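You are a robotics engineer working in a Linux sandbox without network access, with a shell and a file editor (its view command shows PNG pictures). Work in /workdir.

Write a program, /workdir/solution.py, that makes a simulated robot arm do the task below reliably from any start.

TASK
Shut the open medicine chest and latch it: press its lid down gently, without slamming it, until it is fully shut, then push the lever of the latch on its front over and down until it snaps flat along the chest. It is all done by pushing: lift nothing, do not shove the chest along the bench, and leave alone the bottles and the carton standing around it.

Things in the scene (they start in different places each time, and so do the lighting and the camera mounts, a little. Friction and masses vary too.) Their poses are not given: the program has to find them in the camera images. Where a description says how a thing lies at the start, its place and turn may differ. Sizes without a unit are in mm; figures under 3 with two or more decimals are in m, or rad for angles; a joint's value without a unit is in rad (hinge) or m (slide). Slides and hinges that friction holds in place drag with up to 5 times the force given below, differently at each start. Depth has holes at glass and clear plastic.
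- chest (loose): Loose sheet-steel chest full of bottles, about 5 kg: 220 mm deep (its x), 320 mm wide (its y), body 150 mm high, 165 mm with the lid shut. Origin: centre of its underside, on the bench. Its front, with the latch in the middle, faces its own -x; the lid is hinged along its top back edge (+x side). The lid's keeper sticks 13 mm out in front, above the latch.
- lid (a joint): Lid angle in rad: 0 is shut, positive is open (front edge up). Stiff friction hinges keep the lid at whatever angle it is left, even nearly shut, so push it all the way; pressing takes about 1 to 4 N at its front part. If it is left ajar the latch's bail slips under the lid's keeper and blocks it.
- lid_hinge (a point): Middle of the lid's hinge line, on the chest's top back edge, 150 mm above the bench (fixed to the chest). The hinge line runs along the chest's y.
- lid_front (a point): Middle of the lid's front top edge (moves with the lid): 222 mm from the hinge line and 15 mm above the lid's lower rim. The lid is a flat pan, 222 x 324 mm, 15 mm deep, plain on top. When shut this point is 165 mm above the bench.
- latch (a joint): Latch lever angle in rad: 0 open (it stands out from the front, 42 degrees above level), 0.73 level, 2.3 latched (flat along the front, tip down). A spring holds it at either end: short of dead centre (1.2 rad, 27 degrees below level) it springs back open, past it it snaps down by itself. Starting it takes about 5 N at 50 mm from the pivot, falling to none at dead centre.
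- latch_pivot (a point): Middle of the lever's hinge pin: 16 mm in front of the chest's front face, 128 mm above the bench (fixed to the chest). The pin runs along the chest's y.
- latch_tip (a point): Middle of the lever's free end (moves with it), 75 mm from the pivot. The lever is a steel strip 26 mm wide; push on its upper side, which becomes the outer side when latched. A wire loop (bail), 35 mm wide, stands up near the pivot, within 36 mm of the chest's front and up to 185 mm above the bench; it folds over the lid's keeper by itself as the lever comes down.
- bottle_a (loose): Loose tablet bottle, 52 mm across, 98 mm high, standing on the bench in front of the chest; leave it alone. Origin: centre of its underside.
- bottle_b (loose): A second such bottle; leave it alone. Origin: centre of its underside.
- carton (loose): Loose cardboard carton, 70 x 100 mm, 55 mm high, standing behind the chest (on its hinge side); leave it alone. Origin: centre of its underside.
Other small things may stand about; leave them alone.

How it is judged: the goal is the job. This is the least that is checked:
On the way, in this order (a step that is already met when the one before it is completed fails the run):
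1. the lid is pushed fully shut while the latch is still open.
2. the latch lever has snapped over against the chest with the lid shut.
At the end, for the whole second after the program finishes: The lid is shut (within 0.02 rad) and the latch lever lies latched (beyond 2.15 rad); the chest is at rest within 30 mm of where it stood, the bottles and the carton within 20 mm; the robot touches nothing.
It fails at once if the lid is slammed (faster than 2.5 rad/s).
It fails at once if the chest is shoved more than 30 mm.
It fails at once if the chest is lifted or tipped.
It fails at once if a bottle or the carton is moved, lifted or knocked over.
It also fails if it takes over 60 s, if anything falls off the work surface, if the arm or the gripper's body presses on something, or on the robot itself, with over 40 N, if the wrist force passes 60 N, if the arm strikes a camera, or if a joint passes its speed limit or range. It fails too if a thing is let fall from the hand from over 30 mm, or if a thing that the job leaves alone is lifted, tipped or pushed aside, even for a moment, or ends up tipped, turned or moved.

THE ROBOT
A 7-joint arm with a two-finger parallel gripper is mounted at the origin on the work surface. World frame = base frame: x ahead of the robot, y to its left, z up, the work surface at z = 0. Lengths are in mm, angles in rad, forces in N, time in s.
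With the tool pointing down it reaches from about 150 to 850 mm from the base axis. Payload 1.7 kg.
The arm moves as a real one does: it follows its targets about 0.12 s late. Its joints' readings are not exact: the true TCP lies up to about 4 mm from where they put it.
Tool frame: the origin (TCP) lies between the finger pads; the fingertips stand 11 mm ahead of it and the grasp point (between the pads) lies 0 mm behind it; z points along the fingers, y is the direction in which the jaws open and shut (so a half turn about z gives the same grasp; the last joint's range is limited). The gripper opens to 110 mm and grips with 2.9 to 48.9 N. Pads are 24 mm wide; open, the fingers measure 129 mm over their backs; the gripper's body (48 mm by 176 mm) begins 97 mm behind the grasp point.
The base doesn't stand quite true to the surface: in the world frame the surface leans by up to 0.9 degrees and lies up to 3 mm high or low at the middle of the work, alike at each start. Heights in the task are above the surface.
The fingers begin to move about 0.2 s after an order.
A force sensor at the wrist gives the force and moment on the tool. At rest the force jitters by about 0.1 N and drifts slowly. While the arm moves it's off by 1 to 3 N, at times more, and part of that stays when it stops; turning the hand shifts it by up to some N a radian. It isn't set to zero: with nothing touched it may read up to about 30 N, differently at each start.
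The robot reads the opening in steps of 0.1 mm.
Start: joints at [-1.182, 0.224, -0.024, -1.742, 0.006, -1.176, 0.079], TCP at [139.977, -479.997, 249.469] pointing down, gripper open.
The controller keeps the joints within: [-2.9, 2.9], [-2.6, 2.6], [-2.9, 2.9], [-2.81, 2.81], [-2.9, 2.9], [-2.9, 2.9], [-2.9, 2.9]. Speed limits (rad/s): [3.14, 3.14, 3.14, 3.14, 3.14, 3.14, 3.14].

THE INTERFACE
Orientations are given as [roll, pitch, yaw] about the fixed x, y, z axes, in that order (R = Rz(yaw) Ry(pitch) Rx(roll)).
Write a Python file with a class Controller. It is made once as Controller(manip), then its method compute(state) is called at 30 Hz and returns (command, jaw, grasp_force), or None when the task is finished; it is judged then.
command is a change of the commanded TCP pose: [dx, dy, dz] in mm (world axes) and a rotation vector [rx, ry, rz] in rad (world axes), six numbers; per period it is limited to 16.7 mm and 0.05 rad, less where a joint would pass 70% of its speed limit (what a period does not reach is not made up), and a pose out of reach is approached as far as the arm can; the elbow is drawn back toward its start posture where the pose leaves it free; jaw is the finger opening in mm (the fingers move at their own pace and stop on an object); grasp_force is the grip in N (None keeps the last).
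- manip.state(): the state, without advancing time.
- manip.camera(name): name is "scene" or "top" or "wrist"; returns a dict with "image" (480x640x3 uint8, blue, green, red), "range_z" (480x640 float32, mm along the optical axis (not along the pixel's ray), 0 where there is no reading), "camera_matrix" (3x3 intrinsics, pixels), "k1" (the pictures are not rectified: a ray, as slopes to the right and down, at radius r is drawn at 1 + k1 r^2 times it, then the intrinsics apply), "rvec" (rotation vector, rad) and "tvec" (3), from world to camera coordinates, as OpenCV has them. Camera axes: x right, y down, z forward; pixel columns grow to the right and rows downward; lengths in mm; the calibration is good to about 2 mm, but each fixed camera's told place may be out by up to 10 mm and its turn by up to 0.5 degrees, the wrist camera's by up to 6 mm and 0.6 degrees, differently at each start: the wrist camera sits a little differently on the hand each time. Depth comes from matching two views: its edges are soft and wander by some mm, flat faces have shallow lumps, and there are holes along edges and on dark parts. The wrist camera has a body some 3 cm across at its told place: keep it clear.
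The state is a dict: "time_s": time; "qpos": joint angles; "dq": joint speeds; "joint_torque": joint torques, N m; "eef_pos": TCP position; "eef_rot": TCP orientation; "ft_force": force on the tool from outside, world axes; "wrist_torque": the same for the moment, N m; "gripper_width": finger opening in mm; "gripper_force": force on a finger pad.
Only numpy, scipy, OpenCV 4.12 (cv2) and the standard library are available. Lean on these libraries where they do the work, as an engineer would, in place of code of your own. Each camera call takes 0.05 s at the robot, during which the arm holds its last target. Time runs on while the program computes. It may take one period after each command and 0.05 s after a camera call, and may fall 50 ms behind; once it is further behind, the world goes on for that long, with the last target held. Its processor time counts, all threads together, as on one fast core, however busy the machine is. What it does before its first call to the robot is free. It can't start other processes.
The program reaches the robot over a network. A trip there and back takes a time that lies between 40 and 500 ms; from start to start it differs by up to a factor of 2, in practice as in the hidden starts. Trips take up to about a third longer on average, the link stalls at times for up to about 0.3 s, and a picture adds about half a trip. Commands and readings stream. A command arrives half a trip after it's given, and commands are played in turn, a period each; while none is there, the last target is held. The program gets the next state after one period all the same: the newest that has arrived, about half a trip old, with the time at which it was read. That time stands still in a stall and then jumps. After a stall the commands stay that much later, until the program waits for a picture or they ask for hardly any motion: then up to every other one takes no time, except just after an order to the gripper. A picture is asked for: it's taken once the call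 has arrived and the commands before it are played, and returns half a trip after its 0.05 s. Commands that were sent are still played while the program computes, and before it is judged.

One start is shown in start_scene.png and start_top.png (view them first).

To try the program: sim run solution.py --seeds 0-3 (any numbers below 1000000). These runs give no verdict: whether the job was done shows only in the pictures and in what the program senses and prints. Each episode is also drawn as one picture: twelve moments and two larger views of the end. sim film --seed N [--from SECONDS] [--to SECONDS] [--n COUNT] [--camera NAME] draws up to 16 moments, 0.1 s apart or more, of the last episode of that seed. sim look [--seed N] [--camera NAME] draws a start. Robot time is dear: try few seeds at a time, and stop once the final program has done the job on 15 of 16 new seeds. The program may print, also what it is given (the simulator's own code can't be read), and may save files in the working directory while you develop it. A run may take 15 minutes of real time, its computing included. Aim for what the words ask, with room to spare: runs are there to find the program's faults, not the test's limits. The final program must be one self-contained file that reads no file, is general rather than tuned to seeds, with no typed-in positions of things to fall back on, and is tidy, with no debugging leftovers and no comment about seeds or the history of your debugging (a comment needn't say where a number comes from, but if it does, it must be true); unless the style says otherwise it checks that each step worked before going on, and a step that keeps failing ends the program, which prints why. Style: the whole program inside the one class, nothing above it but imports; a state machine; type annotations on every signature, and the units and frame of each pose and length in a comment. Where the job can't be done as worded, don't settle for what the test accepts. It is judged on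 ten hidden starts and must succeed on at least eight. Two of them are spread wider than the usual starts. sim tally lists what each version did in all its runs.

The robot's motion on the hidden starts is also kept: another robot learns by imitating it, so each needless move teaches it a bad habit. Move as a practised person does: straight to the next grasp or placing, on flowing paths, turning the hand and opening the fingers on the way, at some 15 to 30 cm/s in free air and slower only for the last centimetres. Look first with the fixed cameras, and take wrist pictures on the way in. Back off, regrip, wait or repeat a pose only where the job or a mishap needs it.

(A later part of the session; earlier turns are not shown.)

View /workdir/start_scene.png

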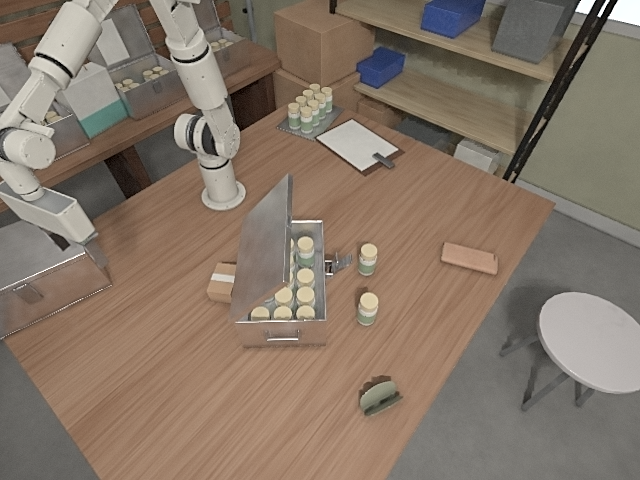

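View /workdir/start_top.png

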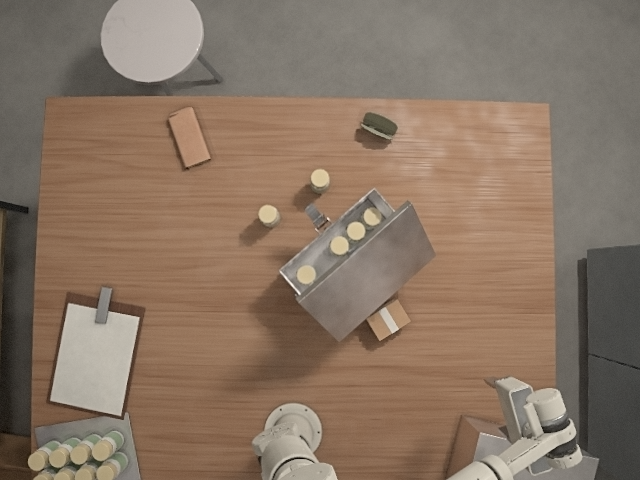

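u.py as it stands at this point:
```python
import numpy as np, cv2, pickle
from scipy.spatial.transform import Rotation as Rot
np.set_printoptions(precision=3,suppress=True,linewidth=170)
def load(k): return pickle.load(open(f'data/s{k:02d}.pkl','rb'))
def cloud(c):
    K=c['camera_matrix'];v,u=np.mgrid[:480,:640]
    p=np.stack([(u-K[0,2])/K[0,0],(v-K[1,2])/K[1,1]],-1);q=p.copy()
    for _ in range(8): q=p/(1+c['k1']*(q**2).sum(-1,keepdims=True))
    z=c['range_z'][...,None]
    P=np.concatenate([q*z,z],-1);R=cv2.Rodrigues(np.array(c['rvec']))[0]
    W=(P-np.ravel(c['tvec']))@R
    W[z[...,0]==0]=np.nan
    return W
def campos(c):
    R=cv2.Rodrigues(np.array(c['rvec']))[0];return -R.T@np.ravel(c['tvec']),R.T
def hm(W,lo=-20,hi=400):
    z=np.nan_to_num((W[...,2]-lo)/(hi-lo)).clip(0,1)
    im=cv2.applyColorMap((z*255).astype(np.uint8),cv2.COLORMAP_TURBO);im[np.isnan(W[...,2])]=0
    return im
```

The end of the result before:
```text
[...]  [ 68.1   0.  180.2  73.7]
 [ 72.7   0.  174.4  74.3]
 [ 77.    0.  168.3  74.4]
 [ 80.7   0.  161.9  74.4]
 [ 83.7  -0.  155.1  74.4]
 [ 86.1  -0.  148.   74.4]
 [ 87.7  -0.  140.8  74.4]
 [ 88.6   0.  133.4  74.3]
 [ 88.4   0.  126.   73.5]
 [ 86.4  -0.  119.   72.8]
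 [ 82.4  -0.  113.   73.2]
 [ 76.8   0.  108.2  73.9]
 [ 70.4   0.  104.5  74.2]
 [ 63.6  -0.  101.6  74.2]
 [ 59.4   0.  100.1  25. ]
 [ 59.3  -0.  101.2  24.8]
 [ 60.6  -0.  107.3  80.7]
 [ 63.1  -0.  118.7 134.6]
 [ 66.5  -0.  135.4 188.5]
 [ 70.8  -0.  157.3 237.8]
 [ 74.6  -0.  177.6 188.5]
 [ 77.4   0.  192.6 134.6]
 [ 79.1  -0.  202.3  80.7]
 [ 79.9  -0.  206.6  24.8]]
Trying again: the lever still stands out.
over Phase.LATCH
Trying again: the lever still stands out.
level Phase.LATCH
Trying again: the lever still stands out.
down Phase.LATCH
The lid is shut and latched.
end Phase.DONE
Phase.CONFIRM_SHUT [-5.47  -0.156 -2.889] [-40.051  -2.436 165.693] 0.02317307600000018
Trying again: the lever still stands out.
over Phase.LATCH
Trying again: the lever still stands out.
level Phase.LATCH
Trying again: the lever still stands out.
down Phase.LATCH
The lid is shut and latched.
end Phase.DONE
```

```bash
cd /workdir; mkdir -p logs; cat > tail.txt <<'E'

import pickle, os
_Base = Controller
class Controller(_Base):
    def __init__(s, m):
        s.L=[];s.P=[]
        class W:
            def state(_): return m.state()
            def camera(_, n):
                c=m.camera(n); s.P.append((n,c,m.state(),s._origin.copy(),s._axes)); return c
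        super().__init__(W())
    def compute(s, st):
        r=super().compute(st)
        s.L.append((s._phase.name,s._target.copy(),st))
        if r is None:
            k=len(os.listdir('logs'));print('log',k,'drag %.1f'%s._drag)
            pickle.dump((s.L,s.P,s._origin,s._axes,s._rest_force),open(f'logs/l{k:02d}.pkl','wb'))
        return r
E
cat solution.py tail.txt > dbg.py; for s in 1 2 8 11; do sim run dbg.py --seeds $s; done
cat > a3.py <<'E'
from u import *
import sys
for k in sys.argv[2:]:
    L,P,o,ax,f0=pickle.load(open(f'logs/l{int(k):02d}.pkl','rb'));print('log',k,'origin',o,ax.as_euler('xyz',degrees=True)[2].round(),'shift',ax.inv().apply(o-P[2][3]))
    for i,(ph,t,s) in enumerate(L):
        if i%int(sys.argv[1])==0 and i>60: print(ph[:4],'%.2f'%s['time_s'],ax.inv().apply(t[:3]-o-[0,0,11]).round(1),ax.inv().apply(s['eef_pos']-o-[0,0,11]).round(1),ax.inv().apply(s['ft_force']-f0).round(1))
E
python3 a3.py 3 0 2
```

```text
seed 1: ran (15.05 s, 0.05 s of it while the program computed)
  peaks (forces smoothed over 0.04 s; joint_speed as a share of its limit): {'wrist_N': 40.71, 'joint_speed': 0.16}
  printed:
    Trying again: the lid is not felt to shut.
    The lid is shut and latched.
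    log 0 drag 20.0
seed 1 drawn, picture: /workdir/pics/film_11_1.png
1 run
seed 2: ran (15.91 s, 0.07 s of it while the program computed)
  peaks (forces smoothed over 0.04 s; joint_speed as a share of its limit): {'wrist_N': 32.86, 'joint_speed': 0.22}
  printed:
    Trying again: the lid is not felt to shut.
    The lid is shut and latched.
    log 1 drag 20.0
seed 2 drawn, picture: /workdir/pics/film_12_2.png
1 run
seed 8: ran (15.86 s, 0.06 s of it while the program computed)
  peaks (forces smoothed over 0.04 s; joint_speed as a share of its limit): {'wrist_N': 35.08, 'joint_speed': 0.39}
  printed:
    Trying again: the lid is not felt to shut.
    The lid is shut and latched.
    log 2 drag 20.0
seed 8 drawn, picture: /workdir/pics/film_13_8.png
1 run
seed 11: ran (15.09 s, 0.05 s of it while the program computed)
  peaks (forces smoothed over 0.04 s; joint_speed as a share of its limit): {'wrist_N': 30.2, 'joint_speed': 0.16}
  printed:
    Trying again: the lid is not felt to shut.
    The lid is shut and latched.
    log 3 drag 20.0
seed 11 drawn, picture: /workdir/pics/film_14_11.png
1 run
log 0 origin [478.854  53.674   1.609] -95.0 shift [9.652 2.261 3.128]
MEAS 2.35 [ 82.3 -91.1 330.4] [ 144.5 -119.2  325.8] [-2.8  0.9  1.3]
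MEAS 2.44 [ 56.8 -80.  332.1] [ 121.2 -109.1  328.2] [-0.6 -0.1  0.4]
MEAS 2.55 [ 31.3 -68.8 333.4] [ 93.1 -97.2 330.5] [-3.   0.7 -1.3]
MEAS 2.63 [  5.8 -57.5 334.3] [ 71.9 -88.  332.1] [-2.7  1.4  1.2]
MEAS 2.75 [-19.7 -46.1 334.5] [ 42.3 -75.1 334. ] [-1.8  0.6  2.6]
MEAS 2.84 [-45.  -34.5 333.8] [ 19.  -64.8 335. ] [-1.9  1.7  0.3]
MEAS 2.95 [-68.  -23.7 331.8] [ -8.6 -52.5 335.6] [-1.5 -1.6  0.7]
MEAS 3.04 [-85.7 -14.9 328.5] [-31.8 -42.  335.5] [-1.1  0.5 -0.6]
MEAS 3.15 [-97.6  -8.3 323.8] [-58.2 -29.8 334. ] [-3.4  1.4  1.3]
MEAS 3.25 [-102.8   -4.4  317.8] [-78.2 -20.6 331.2] [-4.6  1.4 -1.3]
MEAS 3.34 [-102.5   -2.6  310.5] [-92.2 -13.8 327.4] [-2.9 -0.4 -0.8]
MEAS 3.43 [-97.4  -2.3 300.4] [-101.1   -8.6  322.4] [-3.5  1.5  1. ]
MEAS 3.54 [-92.8  -2.3 291.3] [-103.3   -4.2  315.5] [-3.3  0.  -0.6]
MEAS 3.65 [-89.2  -2.3 283.4] [-99.5  -2.2 306.1] [-3.1  1.  -1.4]
MEAS 3.74 [-86.2  -2.3 276.2] [-94.1  -2.4 296.8] [-3.1  1.8 -0.2]
MEAS 3.85 [-82.2  -2.3 267.9] [-89.4  -2.2 287.5] [-3.3  1.1 -0.9]
MEAS 3.95 [-76.7  -2.3 258.3] [-86.5  -2.  280. ] [-2.5 -0.5 -1.7]
MEAS 4.05 [-70.9  -2.3 246.8] [-83.4  -2.  272.1] [-4.2  0.8  0.5]
MEAS 4.15 [-65.9  -2.3 234.9] [-78.4  -1.7 263.8] [-1.8  0.4  5.7]
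MEAS 4.25 [-61.6  -2.3 222.7] [-72.5  -1.4 252.9] [-0.6  1.   4.3]
MEAS 4.35 [-58.2  -2.3 210.2] [-67.   -1.6 240.8] [-1.2  2.   5.1]
MEAS 4.45 [-55.8  -2.3 198.9] [-62.5  -1.9 228.3] [-1.  1.  5.]
MEAS 4.55 [-54.6  -2.3 190.7] [-59.   -2.1 215.7] [-1.3  3.1  5.1]
MEAS 4.65 [-53.9  -2.3 184.9] [-56.3  -2.4 203.6] [0.1 2.7 3.9]
MEAS 4.74 [-53.5  -2.3 180.8] [-54.7  -2.6 194.7] [-1.   2.1  3.3]
CONF 4.85 [-53.4  -2.3 179.3] [-53.7  -2.6 187.4] [-0.8  1.4  3.7]
CONF 5.13 [-53.4  -2.3 176.5] [-53.   -2.4 180.1] [-1.   0.3  3.3]
CONF 5.23 [-53.4  -2.3 173.6] [-53.3  -2.3 179.7] [-1.7 -0.4  3.6]
CONF 5.33 [-53.4  -2.3 170.6] [-53.2  -2.2 177.3] [-0.7 -0.9  3.5]
CONF 5.43 [-53.4  -2.3 167.6] [-53.   -2.1 174.2] [-0.4  0.3  2.7]
CONF 5.53 [-53.4  -2.3 164.7] [-53.   -2.  171.2] [-0.7  0.8  3.6]
CONF 5.62 [-53.4  -2.3 161.7] [-53.1  -1.9 168.5] [-0.9 -0.   3.2]
CONF 5.72 [-53.4  -2.3 159.6] [-53.   -1.9 165.5] [-0.5  0.5  3. ]
CONF 5.83 [-53.4  -2.3 159.6] [-53.   -1.9 165. ] [-0.1 -7.  32.5]
CONF 5.93 [-53.4  -2.3 159.6] [-53.   -1.9 164.9] [ 0.2 -9.1 37.1]
CONF 6.03 [-53.4  -2.3 159.6] [-53.   -1.9 164.9] [ 0.4 -9.3 36.9]
CONF 6.13 [-53.4  -2.3 159.6] [-53.   -1.9 164.9] [ 0.1 -9.2 36.6]
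CONF 6.22 [-53.4  -2.3 159.6] [-53.   -1.9 164.9] [ 0.1 -9.2 36.5]
CONF 6.33 [-53.4  -2.3 159.6] [-53.   -1.9 165. ] [ 0.  -9.4 36.5]
CONF 6.43 [-53.4  -2.3 159.6] [-53.   -1.9 165. ] [-0.  -9.3 36.6]
CONF 6.53 [-53.4  -2.3 159.6] [-53.   -1.9 165. ] [ 0.1 -9.4 36.5]
CONF 6.63 [-53.4  -2.3 159.6] [-53.1  -1.9 165. ] [ 0.1 -9.4 36.5]
CONF 6.72 [-53.4  -2.3 159.6] [-53.1  -1.9 165. ] [ 0.2 -9.4 36.8]
CONF 6.83 [-53.4  -2.3 159.6] [-53.1  -1.9 165. ] [ 0.1 -9.5 36.6]
CONF 6.92 [-53.4  -2.3 159.6] [-53.1  -1.9 165. ] [ 0.  -9.5 36.7]
CONF 7.03 [-53.4  -2.3 159.6] [-53.1  -1.9 165. ] [ 0.1 -9.4 36.7]
CONF 7.13 [-53.4  -2.3 159.6] [-53.1  -1.9 165. ] [ 0.1 -9.6 36.8]
CONF 7.23 [-53.4  -2.3 159.6] [-53.1  -1.9 165. ] [ 0.1 -9.6 36.8]
CONF 7.33 [-53.4  -2.3 159.6] [-53.1  -1.9 165. ] [ 0.1 -9.6 36.8]
CONF 7.42 [-53.4  -2.3 159.6] [-53.1  -1.9 165. ] [ 0.1 -9.8 36.8]
CONF 7.53 [-53.4  -2.3 159.6] [-53.1  -1.9 165. ] [ 0.1 -9.7 36.7]
CONF 7.63 [-53.4  -2.3 159.6] [-53.1  -1.9 165. ] [-0.  -9.8 36.9]
CONF 7.73 [-53.4  -2.3 159.6] [-53.1  -1.9 165. ] [ 0.  -9.8 37. ]
CONF 7.83 [-53.4  -2.3 159.6] [-53.1  -1.9 165. ] [ 0.1 -9.9 37. ]
CONF 7.93 [-53.4  -2.3 159.6] [-53.1  -1.9 165. ] [ 0.  -9.8 37.1]
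CONF 8.03 [-53.4  -2.3 159.6] [-53.1  -1.9 165. ] [ 0.1 -9.9 37.1]
CONF 8.13 [-53.4  -2.3 159.6] [-53.1  -1.9 165. ] [  0.  -10.   37.1]
CONF 8.23 [-53.4  -2.3 159.6] [-53.1  -1.9 165. ] [  0.  -10.   37.1]
CONF 8.33 [-53.4  -2.3 159.6] [-53.1  -1.9 165. ] [  0.1 -10.   37.2]
CONF 8.43 [-53.4  -2.3 159.6] [-53.1  -1.9 165. ] [ -0.  -10.1  37.3]
CONF 8.53 [-53.4  -2.3 159.6] [-53.1  -1.9 165. ] [  0.1 -10.1  37.4]
CONF 8.63 [-53.4  -2.3 159.6] [-53.1  -1.9 165. ] [  0.1 -10.2  37.4]
CONF 8.72 [-53.4  -2.3 159.6] [-53.1  -1.9 165. ] [  0.  -10.2  37.4]
CONF 8.82 [-53.4  -2.3 159.6] [-53.1  -1.9 165. ] [  0.1 -10.3  37.5]
CONF 8.93 [-53.4  -2.3 159.6] [-53.1  -1.9 165. ] [  0.1 -10.4  37.5]
CONF 9.03 [-53.4  -2.3 159.6] [-53.1  -1.9 164.9] [  0.2 -10.2  37.5]
CONF 9.13 [-53.4  -2.3 159.6] [-53.1  -1.9 164.9] [  0.  -10.4  37.5]
CONF 9.23 [-53.4  -2.3 159.6] [-53.1  -1.9 165. ] [  0.  -10.4  37.6]
CONF 9.33 [-53.4  -2.3 159.6] [-53.1  -1.9 165. ] [  0.1 -10.4  37.7]
CONF 9.43 [-53.4  -2.3 159.6] [-53.1  -1.9 165. ] [  0.  -10.4  37.7]
CONF 9.53 [-53.4  -2.3 159.6] [-53.1  -1.9 164.9] [  0.1 -10.6  37.7]
CONF 9.63 [-53.4  -2.3 159.6] [-53.1  -1.9 165. ] [  0.  -10.4  37.6]
CONF 9.73 [-53.4  -2.3 159.6] [-53.1  -1.9 165. ] [  0.1 -10.6  37.8]
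VERI 9.98 [-53.4  -2.3 159.4] [-53.1  -1.9 164.9] [ -0.  -10.7  37.9]
VERI 10.07 [-53.1  -2.3 163.8] [-53.1  -1.9 164.9] [ -0.  -10.7  39.8]
VERI 10.18 [-51.5  -2.2 173.5] [-53.1  -1.9 165. ] [-0.3 -8.9 32.4]
VERI 10.28 [-45.9  -2.1 187.2] [-53.2  -2.  165.5] [-2.2  1.6  0.1]
VERI 10.38 [-35.7  -1.9 198.9] [-52.1  -4.1 171.8] [-3.   1.1 -0.6]
VERI 10.47 [-20.9  -1.6 207.3] [-47.5  -3.1 184.4] [-2.9  2.1 -0.1]
VERI 10.57 [ -1.6  -1.2 211.7] [-37.2  -1.7 197.8] [-3.6  0.9 -0.6]
VERI 10.68 [ 20.3  -0.8 210.9] [-22.1  -1.2 207.1] [-2.3 -0.1  0.6]
VERI 10.78 [ 40.4  -0.4 205.3] [ -1.6  -0.2 212.4] [-5.7  0.7 -0.1]
VERI 10.88 [ 54.   -0.2 197.5] [ 20.    0.5 212.4] [-2.4 -0.  -0.1]
VERI 10.98 [ 61.4  -0.  190.1] [ 40.1   0.7 207.8] [-1.8  1.2  1.7]
VERI 11.08 [ 65.5  -0.  184. ] [ 54.2   0.7 200.2] [-1.6 -0.9  1.9]
VERI 11.18 [ 69.8  -0.  178. ] [ 61.2   0.4 192.8] [-2.2  0.2  0.6]
VERI 11.28 [ 74.4  -0.  172.2] [ 65.6   0.3 185.2] [-3.6  0.8  0.3]
VERI 11.38 [ 78.4  -0.  166. ] [ 69.6   0.4 179.1] [-3.1  0.2  5.4]
VERI 11.47 [ 81.9   0.  159.4] [ 73.9   0.5 174. ] [-2.5  0.1  3.8]
VERI 11.58 [ 84.7   0.  152.5] [ 78.7   0.5 167.1] [-2.8 -0.7  4.6]
VERI 11.68 [ 86.7  -0.  145.4] [ 82.3   0.5 160.3] [-1.  -0.4  4.2]
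VERI 11.78 [ 88.1   0.  138.1] [ 85.3   0.5 153.3] [-2.2  1.5  3.9]
VERI 11.88 [ 88.7  -0.  130.8] [ 87.4   0.5 146.7] [-2.   0.4  4.8]
VERI 11.98 [ 87.9  -0.  123.5] [ 89.    0.5 138.8] [-1.3  2.5  3.9]
VERI 12.08 [ 85.2  -0.  116.8] [ 89.7   0.5 131.4] [-1.4  2.9  2.3]
VERI 12.18 [ 80.6   0.  111.2] [ 89.4   0.3 124.7] [-0.6  1.9  3.2]
VERI 12.28 [ 74.7  -0.  106.8] [ 87.   -0.3 117.2] [-0.   1.4  1.7]
VERI 12.38 [ 68.1  -0.  103.4] [ 81.8  -0.9 111.3] [-0.6  1.1  0.6]
VERI 12.47 [ 61.6  -0.  100.9] [ 75.6  -0.8 107.1] [-1.8  0.1  0.5]
VERI 12.58 [ 59.  -0. 100.] [ 67.5  -0.5 103.5] [-3.6  1.2  0.2]
VERI 12.68 [ 59.6  -0.  102.6] [ 61.1  -0.3 101.3] [-3.2  0.4  0.9]
VERI 12.78 [ 61.3  -0.  110.5] [ 58.6  -0.2 100.6] [-3.   0.3  0.5]
VERI 12.88 [ 64.1  -0.  123.7] [ 59.1  -1.3 102.1] [-2.9  0.9 -0.5]
VERI 12.98 [ 67.8   0.  142.2] [ 60.4  -1.4 110. ] [-1.5  1.5  0.3]
VERI 13.07 [ 72.2  -0.  164.6] [ 62.7  -0.7 122.6] [-4.   0.7 -0.2]
VERI 13.18 [ 75.6  -0.  183.2] [ 66.6  -0.5 140.9] [-5.   0.7  1. ]
VERI 13.28 [ 78.1   0.  196.4] [ 71.1   0.  164.4] [-4.3  1.9  0.1]
VERI 13.38 [ 79.5   0.  204.3] [ 74.6   0.6 183.4] [-3.5  0.5 -0.4]
VERI 13.48 [ 80.  -0. 207.] [ 77.1   0.7 196.6] [-2.  -0.1  0.7]
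log 2 origin [577.818  68.52    2.04 ] -36.0 shift [-11.718   3.853  -6.622]
MEAS 2.20 [ -97.4 -193.   349.3] [ -85.4 -311.3  337.4] [-0.9  0.3  0.5]
MEAS 2.50 [-100.  -165.3  351.1] [ -91.8 -257.6  344.5] [-1.6  0.8 -0. ]
MEAS 2.59 [-102.3 -137.5  352.3] [ -92.1 -254.2  344.6] [-1.2 -1.9 -0.7]
MEAS 2.69 [-104.3 -109.7  352.8] [ -93.7 -232.6  346.8] [-0.1  1.2 -0.6]
MEAS 2.79 [-105.7  -81.9  352.5] [ -96.6 -204.1  349.3] [-0.7 -0.2 -0.4]
MEAS 2.90 [-106.2  -54.7  350.7] [ -99.4 -174.   351.4] [-3.  -0.  -0.7]
MEAS 2.99 [-105.4  -32.5  347.5] [-101.6 -148.6  352.7] [-2.4 -0.5  0.1]
MEAS 3.10 [-103.1  -16.5  342.7] [-103.7 -118.5  353.5] [-0.6 -1.7  1.4]
MEAS 3.20 [-99.4  -7.5 336.7] [-105.2  -90.7  353.4] [-2.8  2.9 -0.5]
MEAS 3.30 [-94.1  -4.1 328.9] [-106.   -63.5  352.1] [-3.3  1.8 -0.8]
MEAS 3.38 [-87.7  -3.9 319.2] [-106.   -43.6  349.7] [-1.6  1.8 -0.1]
MEAS 3.49 [-82.6  -3.9 310.7] [-104.6  -23.   345. ] [-2.8  1.8 -0.2]
MEAS 3.60 [-78.7  -3.9 303.4] [-101.6  -10.2  338.7] [-2.5  2.4  1.1]
MEAS 3.68 [-75.   -3.9 296.3] [-97.1  -6.  332.8] [-1.8  2.4  0.5]
MEAS 3.79 [-69.9  -3.9 288.2] [-89.3  -4.3 323.7] [-1.3  1.8  0.9]
MEAS 3.89 [-63.3  -3.9 278.8] [-83.6  -4.5 314.7] [-1.1  1.5 -0.4]
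MEAS 3.99 [-56.5  -3.9 267.8] [-79.4  -4.5 306.6] [-2.3  1.5 -0.1]
MEAS 4.09 [-50.5  -3.9 256.3] [-75.8  -4.3 299.5] [-3.2  1.4 -0.3]
MEAS 4.19 [-45.3  -3.9 244.5] [-71.2  -4.1 292. ] [-2.8  0.1  4.4]
MEAS 4.30 [-40.9  -3.9 232.3] [-63.7  -4.  283. ] [-0.9  0.3  4.5]
MEAS 4.39 [-37.3  -3.9 219.9] [-57.5  -3.8 272.9] [-2.3  1.9  4.6]
MEAS 4.50 [-34.7  -3.9 208.6] [-51.1  -3.8 260. ] [-0.3  0.7  4.3]
MEAS 4.59 [-33.4  -3.9 200.4] [-46.3  -3.9 248.9] [-1.1  1.6  5.8]
MEAS 4.70 [-32.6  -3.9 194.7] [-41.3  -4.  235.7] [-1.   2.3  3.5]
MEAS 4.79 [-32.2  -3.9 190.6] [-37.9  -4.1 224.4] [-0.4  1.8  2.9]
CONF 4.90 [-32.1  -3.9 189. ] [-35.   -4.2 211.6] [0.  2.1 3.7]
CONF 5.38 [-32.1  -3.9 186.3] [-31.7  -4.3 190.1] [0.2 0.4 2.6]
CONF 5.47 [-32.1  -3.9 183.4] [-31.7  -4.3 189.8] [0.1 0.  3. ]
CONF 5.58 [-32.1  -3.9 180.5] [-31.4  -4.3 187.7] [0.  0.2 2.8]
CONF 5.67 [-32.1  -3.9 177.6] [-31.6  -4.2 184.6] [-0.3 -0.1  2.3]
CONF 5.78 [-32.1  -3.9 174.6] [-31.8  -4.1 181.5] [0.4 1.1 2.7]
CONF 5.88 [-32.1  -3.9 171.7] [-31.8  -4.  178.9] [-0.2  0.6  2.7]
CONF 5.97 [-32.1  -3.9 168.8] [-31.8  -4.  176.4] [0.9 0.4 2.9]
CONF 6.08 [-32.1  -3.9 165.9] [-31.8  -3.9 173.2] [0.3 0.1 2.5]
CONF 6.17 [-32.1  -3.9 163. ] [-31.8  -3.9 170.3] [0.6 1.4 2.8]
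CONF 6.28 [-32.1  -3.9 160. ] [-31.7  -3.9 167.4] [0.5 1.1 2.7]
CONF 6.38 [-32.1  -3.9 158.9] [-31.6  -3.9 165.1] [-2.4  0.5 19. ]
CONF 6.47 [-32.1  -3.9 158.9] [-31.6  -3.9 165. ] [-6.  -2.6 30.4]
CONF 6.58 [-32.1  -3.9 158.9] [-31.6  -3.9 164.9] [-7.3 -3.5 34. ]
CONF 6.67 [-32.1  -3.9 158.9] [-31.6  -3.9 164.9] [-7.4 -3.6 33.7]
CONF 6.77 [-32.1  -3.9 158.9] [-31.6  -3.9 164.9] [-7.3 -3.6 33.6]
CONF 6.87 [-32.1  -3.9 158.9] [-31.6  -3.9 164.9] [-7.4 -3.6 33.6]
CONF 6.96 [-32.1  -3.9 158.9] [-31.6  -3.9 164.9] [-7.4 -3.6 33.6]
CONF 7.07 [-32.1  -3.9 158.9] [-31.6  -3.9 164.9] [-7.4 -3.6 33.5]
CONF 7.17 [-32.1  -3.9 158.9] [-31.6  -3.9 164.9] [-7.5 -3.5 33.5]
CONF 7.28 [-32.1  -3.9 158.9] [-31.6  -3.9 164.9] [-7.4 -3.5 33.5]
CONF 7.38 [-32.1  -3.9 158.9] [-31.7  -3.9 164.9] [-7.5 -3.5 33.4]
CONF 7.47 [-32.1  -3.9 158.9] [-31.7  -3.9 164.9] [-7.4 -3.6 33.7]
CONF 7.58 [-32.1  -3.9 158.9] [-31.7  -3.9 164.9] [-7.4 -3.5 33.4]
CONF 7.67 [-32.1  -3.9 158.9] [-31.7  -3.9 164.9] [-7.4 -3.4 33.5]
CONF 7.76 [-32.1  -3.9 158.9] [-31.7  -3.9 164.9] [-7.5 -3.4 33.6]
CONF 7.88 [-32.1  -3.9 158.9] [-31.7  -3.9 164.9] [-7.5 -3.5 33.6]
CONF 7.97 [-32.1  -3.9 158.9] [-31.7  -3.9 164.9] [-7.5 -3.5 33.6]
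CONF 8.07 [-32.1  -3.9 158.9] [-31.7  -3.9 164.9] [-7.4 -3.3 33.5]
CONF 8.18 [-32.1  -3.9 158.9] [-31.7  -3.8 164.9] [-7.5 -3.5 33.5]
CONF 8.28 [-32.1  -3.9 158.9] [-31.7  -3.8 164.9] [-7.6 -3.5 33.5]
CONF 8.37 [-32.1  -3.9 158.9] [-31.7  -3.8 164.9] [-7.6 -3.5 33.5]
CONF 8.47 [-32.1  -3.9 158.9] [-31.7  -3.8 164.9] [-7.5 -3.6 33.7]
CONF 8.57 [-32.1  -3.9 158.9] [-31.7  -3.8 164.9] [-7.6 -3.6 33.7]
CONF 8.68 [-32.1  -3.9 158.9] [-31.7  -3.8 164.9] [-7.6 -3.6 33.7]
CONF 8.77 [-32.1  -3.9 158.9] [-31.7  -3.8 164.9] [-7.7 -3.5 33.8]
CONF 8.88 [-32.1  -3.9 158.9] [-31.7  -3.8 164.9] [-7.7 -3.5 33.7]
CONF 8.97 [-32.1  -3.9 158.9] [-31.7  -3.8 164.9] [-7.8 -3.5 33.8]
CONF 9.07 [-32.1  -3.9 158.9] [-31.7  -3.8 164.9] [-7.7 -3.7 33.8]
CONF 9.18 [-32.1  -3.9 158.9] [-31.7  -3.8 164.9] [-7.7 -3.7 33.8]
CONF 9.28 [-32.1  -3.9 158.9] [-31.7  -3.8 164.9] [-7.8 -3.6 33.9]
CONF 9.37 [-32.1  -3.9 158.9] [-31.7  -3.8 164.9] [-7.8 -3.7 33.8]
CONF 9.47 [-32.1  -3.9 158.9] [-31.7  -3.8 164.9] [-7.9 -3.6 33.8]
CONF 9.55 [-32.1  -3.9 158.9] [-31.7  -3.8 164.9] [-8.  -3.5 33.9]
CONF 9.68 [-32.1  -3.9 158.9] [-31.7  -3.8 164.9] [-8.  -3.6 34. ]
CONF 9.78 [-32.1  -3.9 158.9] [-31.7  -3.8 164.9] [-8.  -3.7 34. ]
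CONF 9.88 [-32.1  -3.9 158.9] [-31.7  -3.8 164.9] [-8.  -3.6 34. ]
CONF 9.97 [-32.1  -3.9 158.9] [-31.7  -3.8 164.9] [-8.  -3.7 34.1]
CONF 10.07 [-32.1  -3.9 158.9] [-31.7  -3.8 164.9] [-8.2 -3.7 34. ]
CONF 10.18 [-32.1  -3.9 158.9] [-31.7  -3.8 164.9] [-8.1 -3.8 34.1]
CONF 10.28 [-32.1  -3.9 158.9] [-31.7  -3.8 164.9] [-8.2 -3.7 34.1]
CONF 10.36 [-32.1  -3.9 158.9] [-31.7  -3.8 164.9] [-8.2 -3.7 34.1]
VERI 10.67 [-31.9  -3.8 161.6] [-31.7  -3.8 164.9] [-8.3 -3.7 34.3]
VERI 10.75 [-31.1  -3.8 169.6] [-31.7  -3.8 164.9] [-8.3 -3.9 33.5]
VERI 10.85 [-27.9  -3.7 182.7] [-31.7  -3.8 165.1] [-4.2 -1.5 17.8]
VERI 10.97 [-20.1  -3.3 196.2] [-33.4  -4.7 166.9] [-3.7  0.3 -1.1]
VERI 11.02 [ -8.6  -2.8 205.8] [-33.3  -4.9 170.6] [-2.8  1.9 -1.6]
VERI 11.02 [  6.4  -2.2 211.1] [-33.3  -4.9 170.6] [-2.8  1.9 -1.6]
VERI 11.27 [ 24.   -1.5 211.4] [-20.7  -2.3 195.8] [-2.2  2.3  0.6]
VERI 11.36 [ 41.5  -0.8 206.5] [-20.6  -3.6 196.3] [-2.4  0.5 -2. ]
VERI 11.45 [ 54.8  -0.3 198. ] [-13.8  -3.7 203.1] [-3.4  1.4 -0.5]
VERI 11.56 [ 61.8  -0.1 190.2] [  2.5  -2.4 211.4] [-1.6  2.4  1.1]
VERI 11.67 [ 65.7  -0.  183.9] [ 21.5  -2.  213.2] [-1.3  2.1 -0.1]
VERI 11.77 [ 69.9  -0.  177.9] [ 39.1  -1.5 209.1] [-2.1  1.5  1.3]
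VERI 11.87 [ 74.5  -0.  172.1] [ 52.8  -1.5 200.6] [-2.1  1.3  0.7]
VERI 11.95 [ 78.5  -0.  165.9] [ 59.7  -1.4 192.9] [-1.   1.7 -0.2]
VERI 12.07 [ 81.9  -0.  159.3] [ 64.7  -0.9 185. ] [-1.4  1.2 -1.1]
VERI 12.17 [ 84.7   0.  152.4] [ 68.8  -0.4 179.6] [-4.4  0.9  3.6]
VERI 12.27 [ 86.8  -0.  145.3] [ 73.4  -0.2 174.5] [-3.9  0.5  3.8]
VERI 12.36 [ 88.1  -0.  138.1] [ 77.5  -0.2 168.7] [-3.8  0.7  4.1]
VERI 12.46 [ 88.7  -0.  130.7] [ 81.4  -0.2 162. ] [-2.6  0.5  4.5]
VERI 12.57 [ 87.9  -0.  123.4] [ 84.8  -0.1 154.6] [-3.4  0.1  2.5]
VERI 12.67 [ 85.2  -0.  116.7] [ 87.3   0.1 147.7] [-4.  -0.7  3.3]
VERI 12.77 [ 80.6  -0.  111.1] [ 88.9   0.  140.3] [-3.   0.9  3.9]
VERI 12.87 [ 74.7  -0.  106.8] [ 89.8   0.  132.9] [0.2 0.1 3.5]
VERI 12.97 [ 68.1   0.  103.4] [ 89.8  -0.  125.7] [1.6 1.2 2.4]
VERI 13.06 [ 61.6  -0.  100.9] [ 87.9  -0.1 119.3] [2.1 1.1 1.9]
VERI 13.17 [ 59.   0. 100.] [ 82.2  -0.4 112.2] [1.  2.1 0.7]
VERI 13.26 [ 59.6   0.  102.6] [ 75.6  -0.6 106.6] [-1.1  1.8 -0.5]
VERI 13.37 [ 61.3  -0.  110.5] [ 67.6  -0.4 102.4] [-2.7  0.8 -0.2]
VERI 13.47 [ 64.1  -0.  123.7] [ 61.5  -0.1 100.7] [-3.   1.   0.1]
VERI 13.56 [ 67.8  -0.  142.2] [ 58.6   0.  100.3] [-2.   1.  -0.1]
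VERI 13.66 [ 72.2  -0.  164.6] [ 58.6   0.  101.9] [-2.6  1.6 -0.3]
VERI 13.76 [ 75.6  -0.  183.2] [ 59.7  -0.3 108.2] [-3.1  2.1 -0.2]
VERI 13.87 [ 78.1  -0.  196.4] [ 63.6  -0.9 121.9] [-2.2  0.8  0.3]
VERI 13.97 [ 79.5  -0.  204.3] [ 67.5  -1.  139.7] [-2.5  1.  -0.1]
VERI 14.06 [ 80.  -0. 207.] [ 71.5  -0.7 159.6] [-4.   1.3 -0.7]
```

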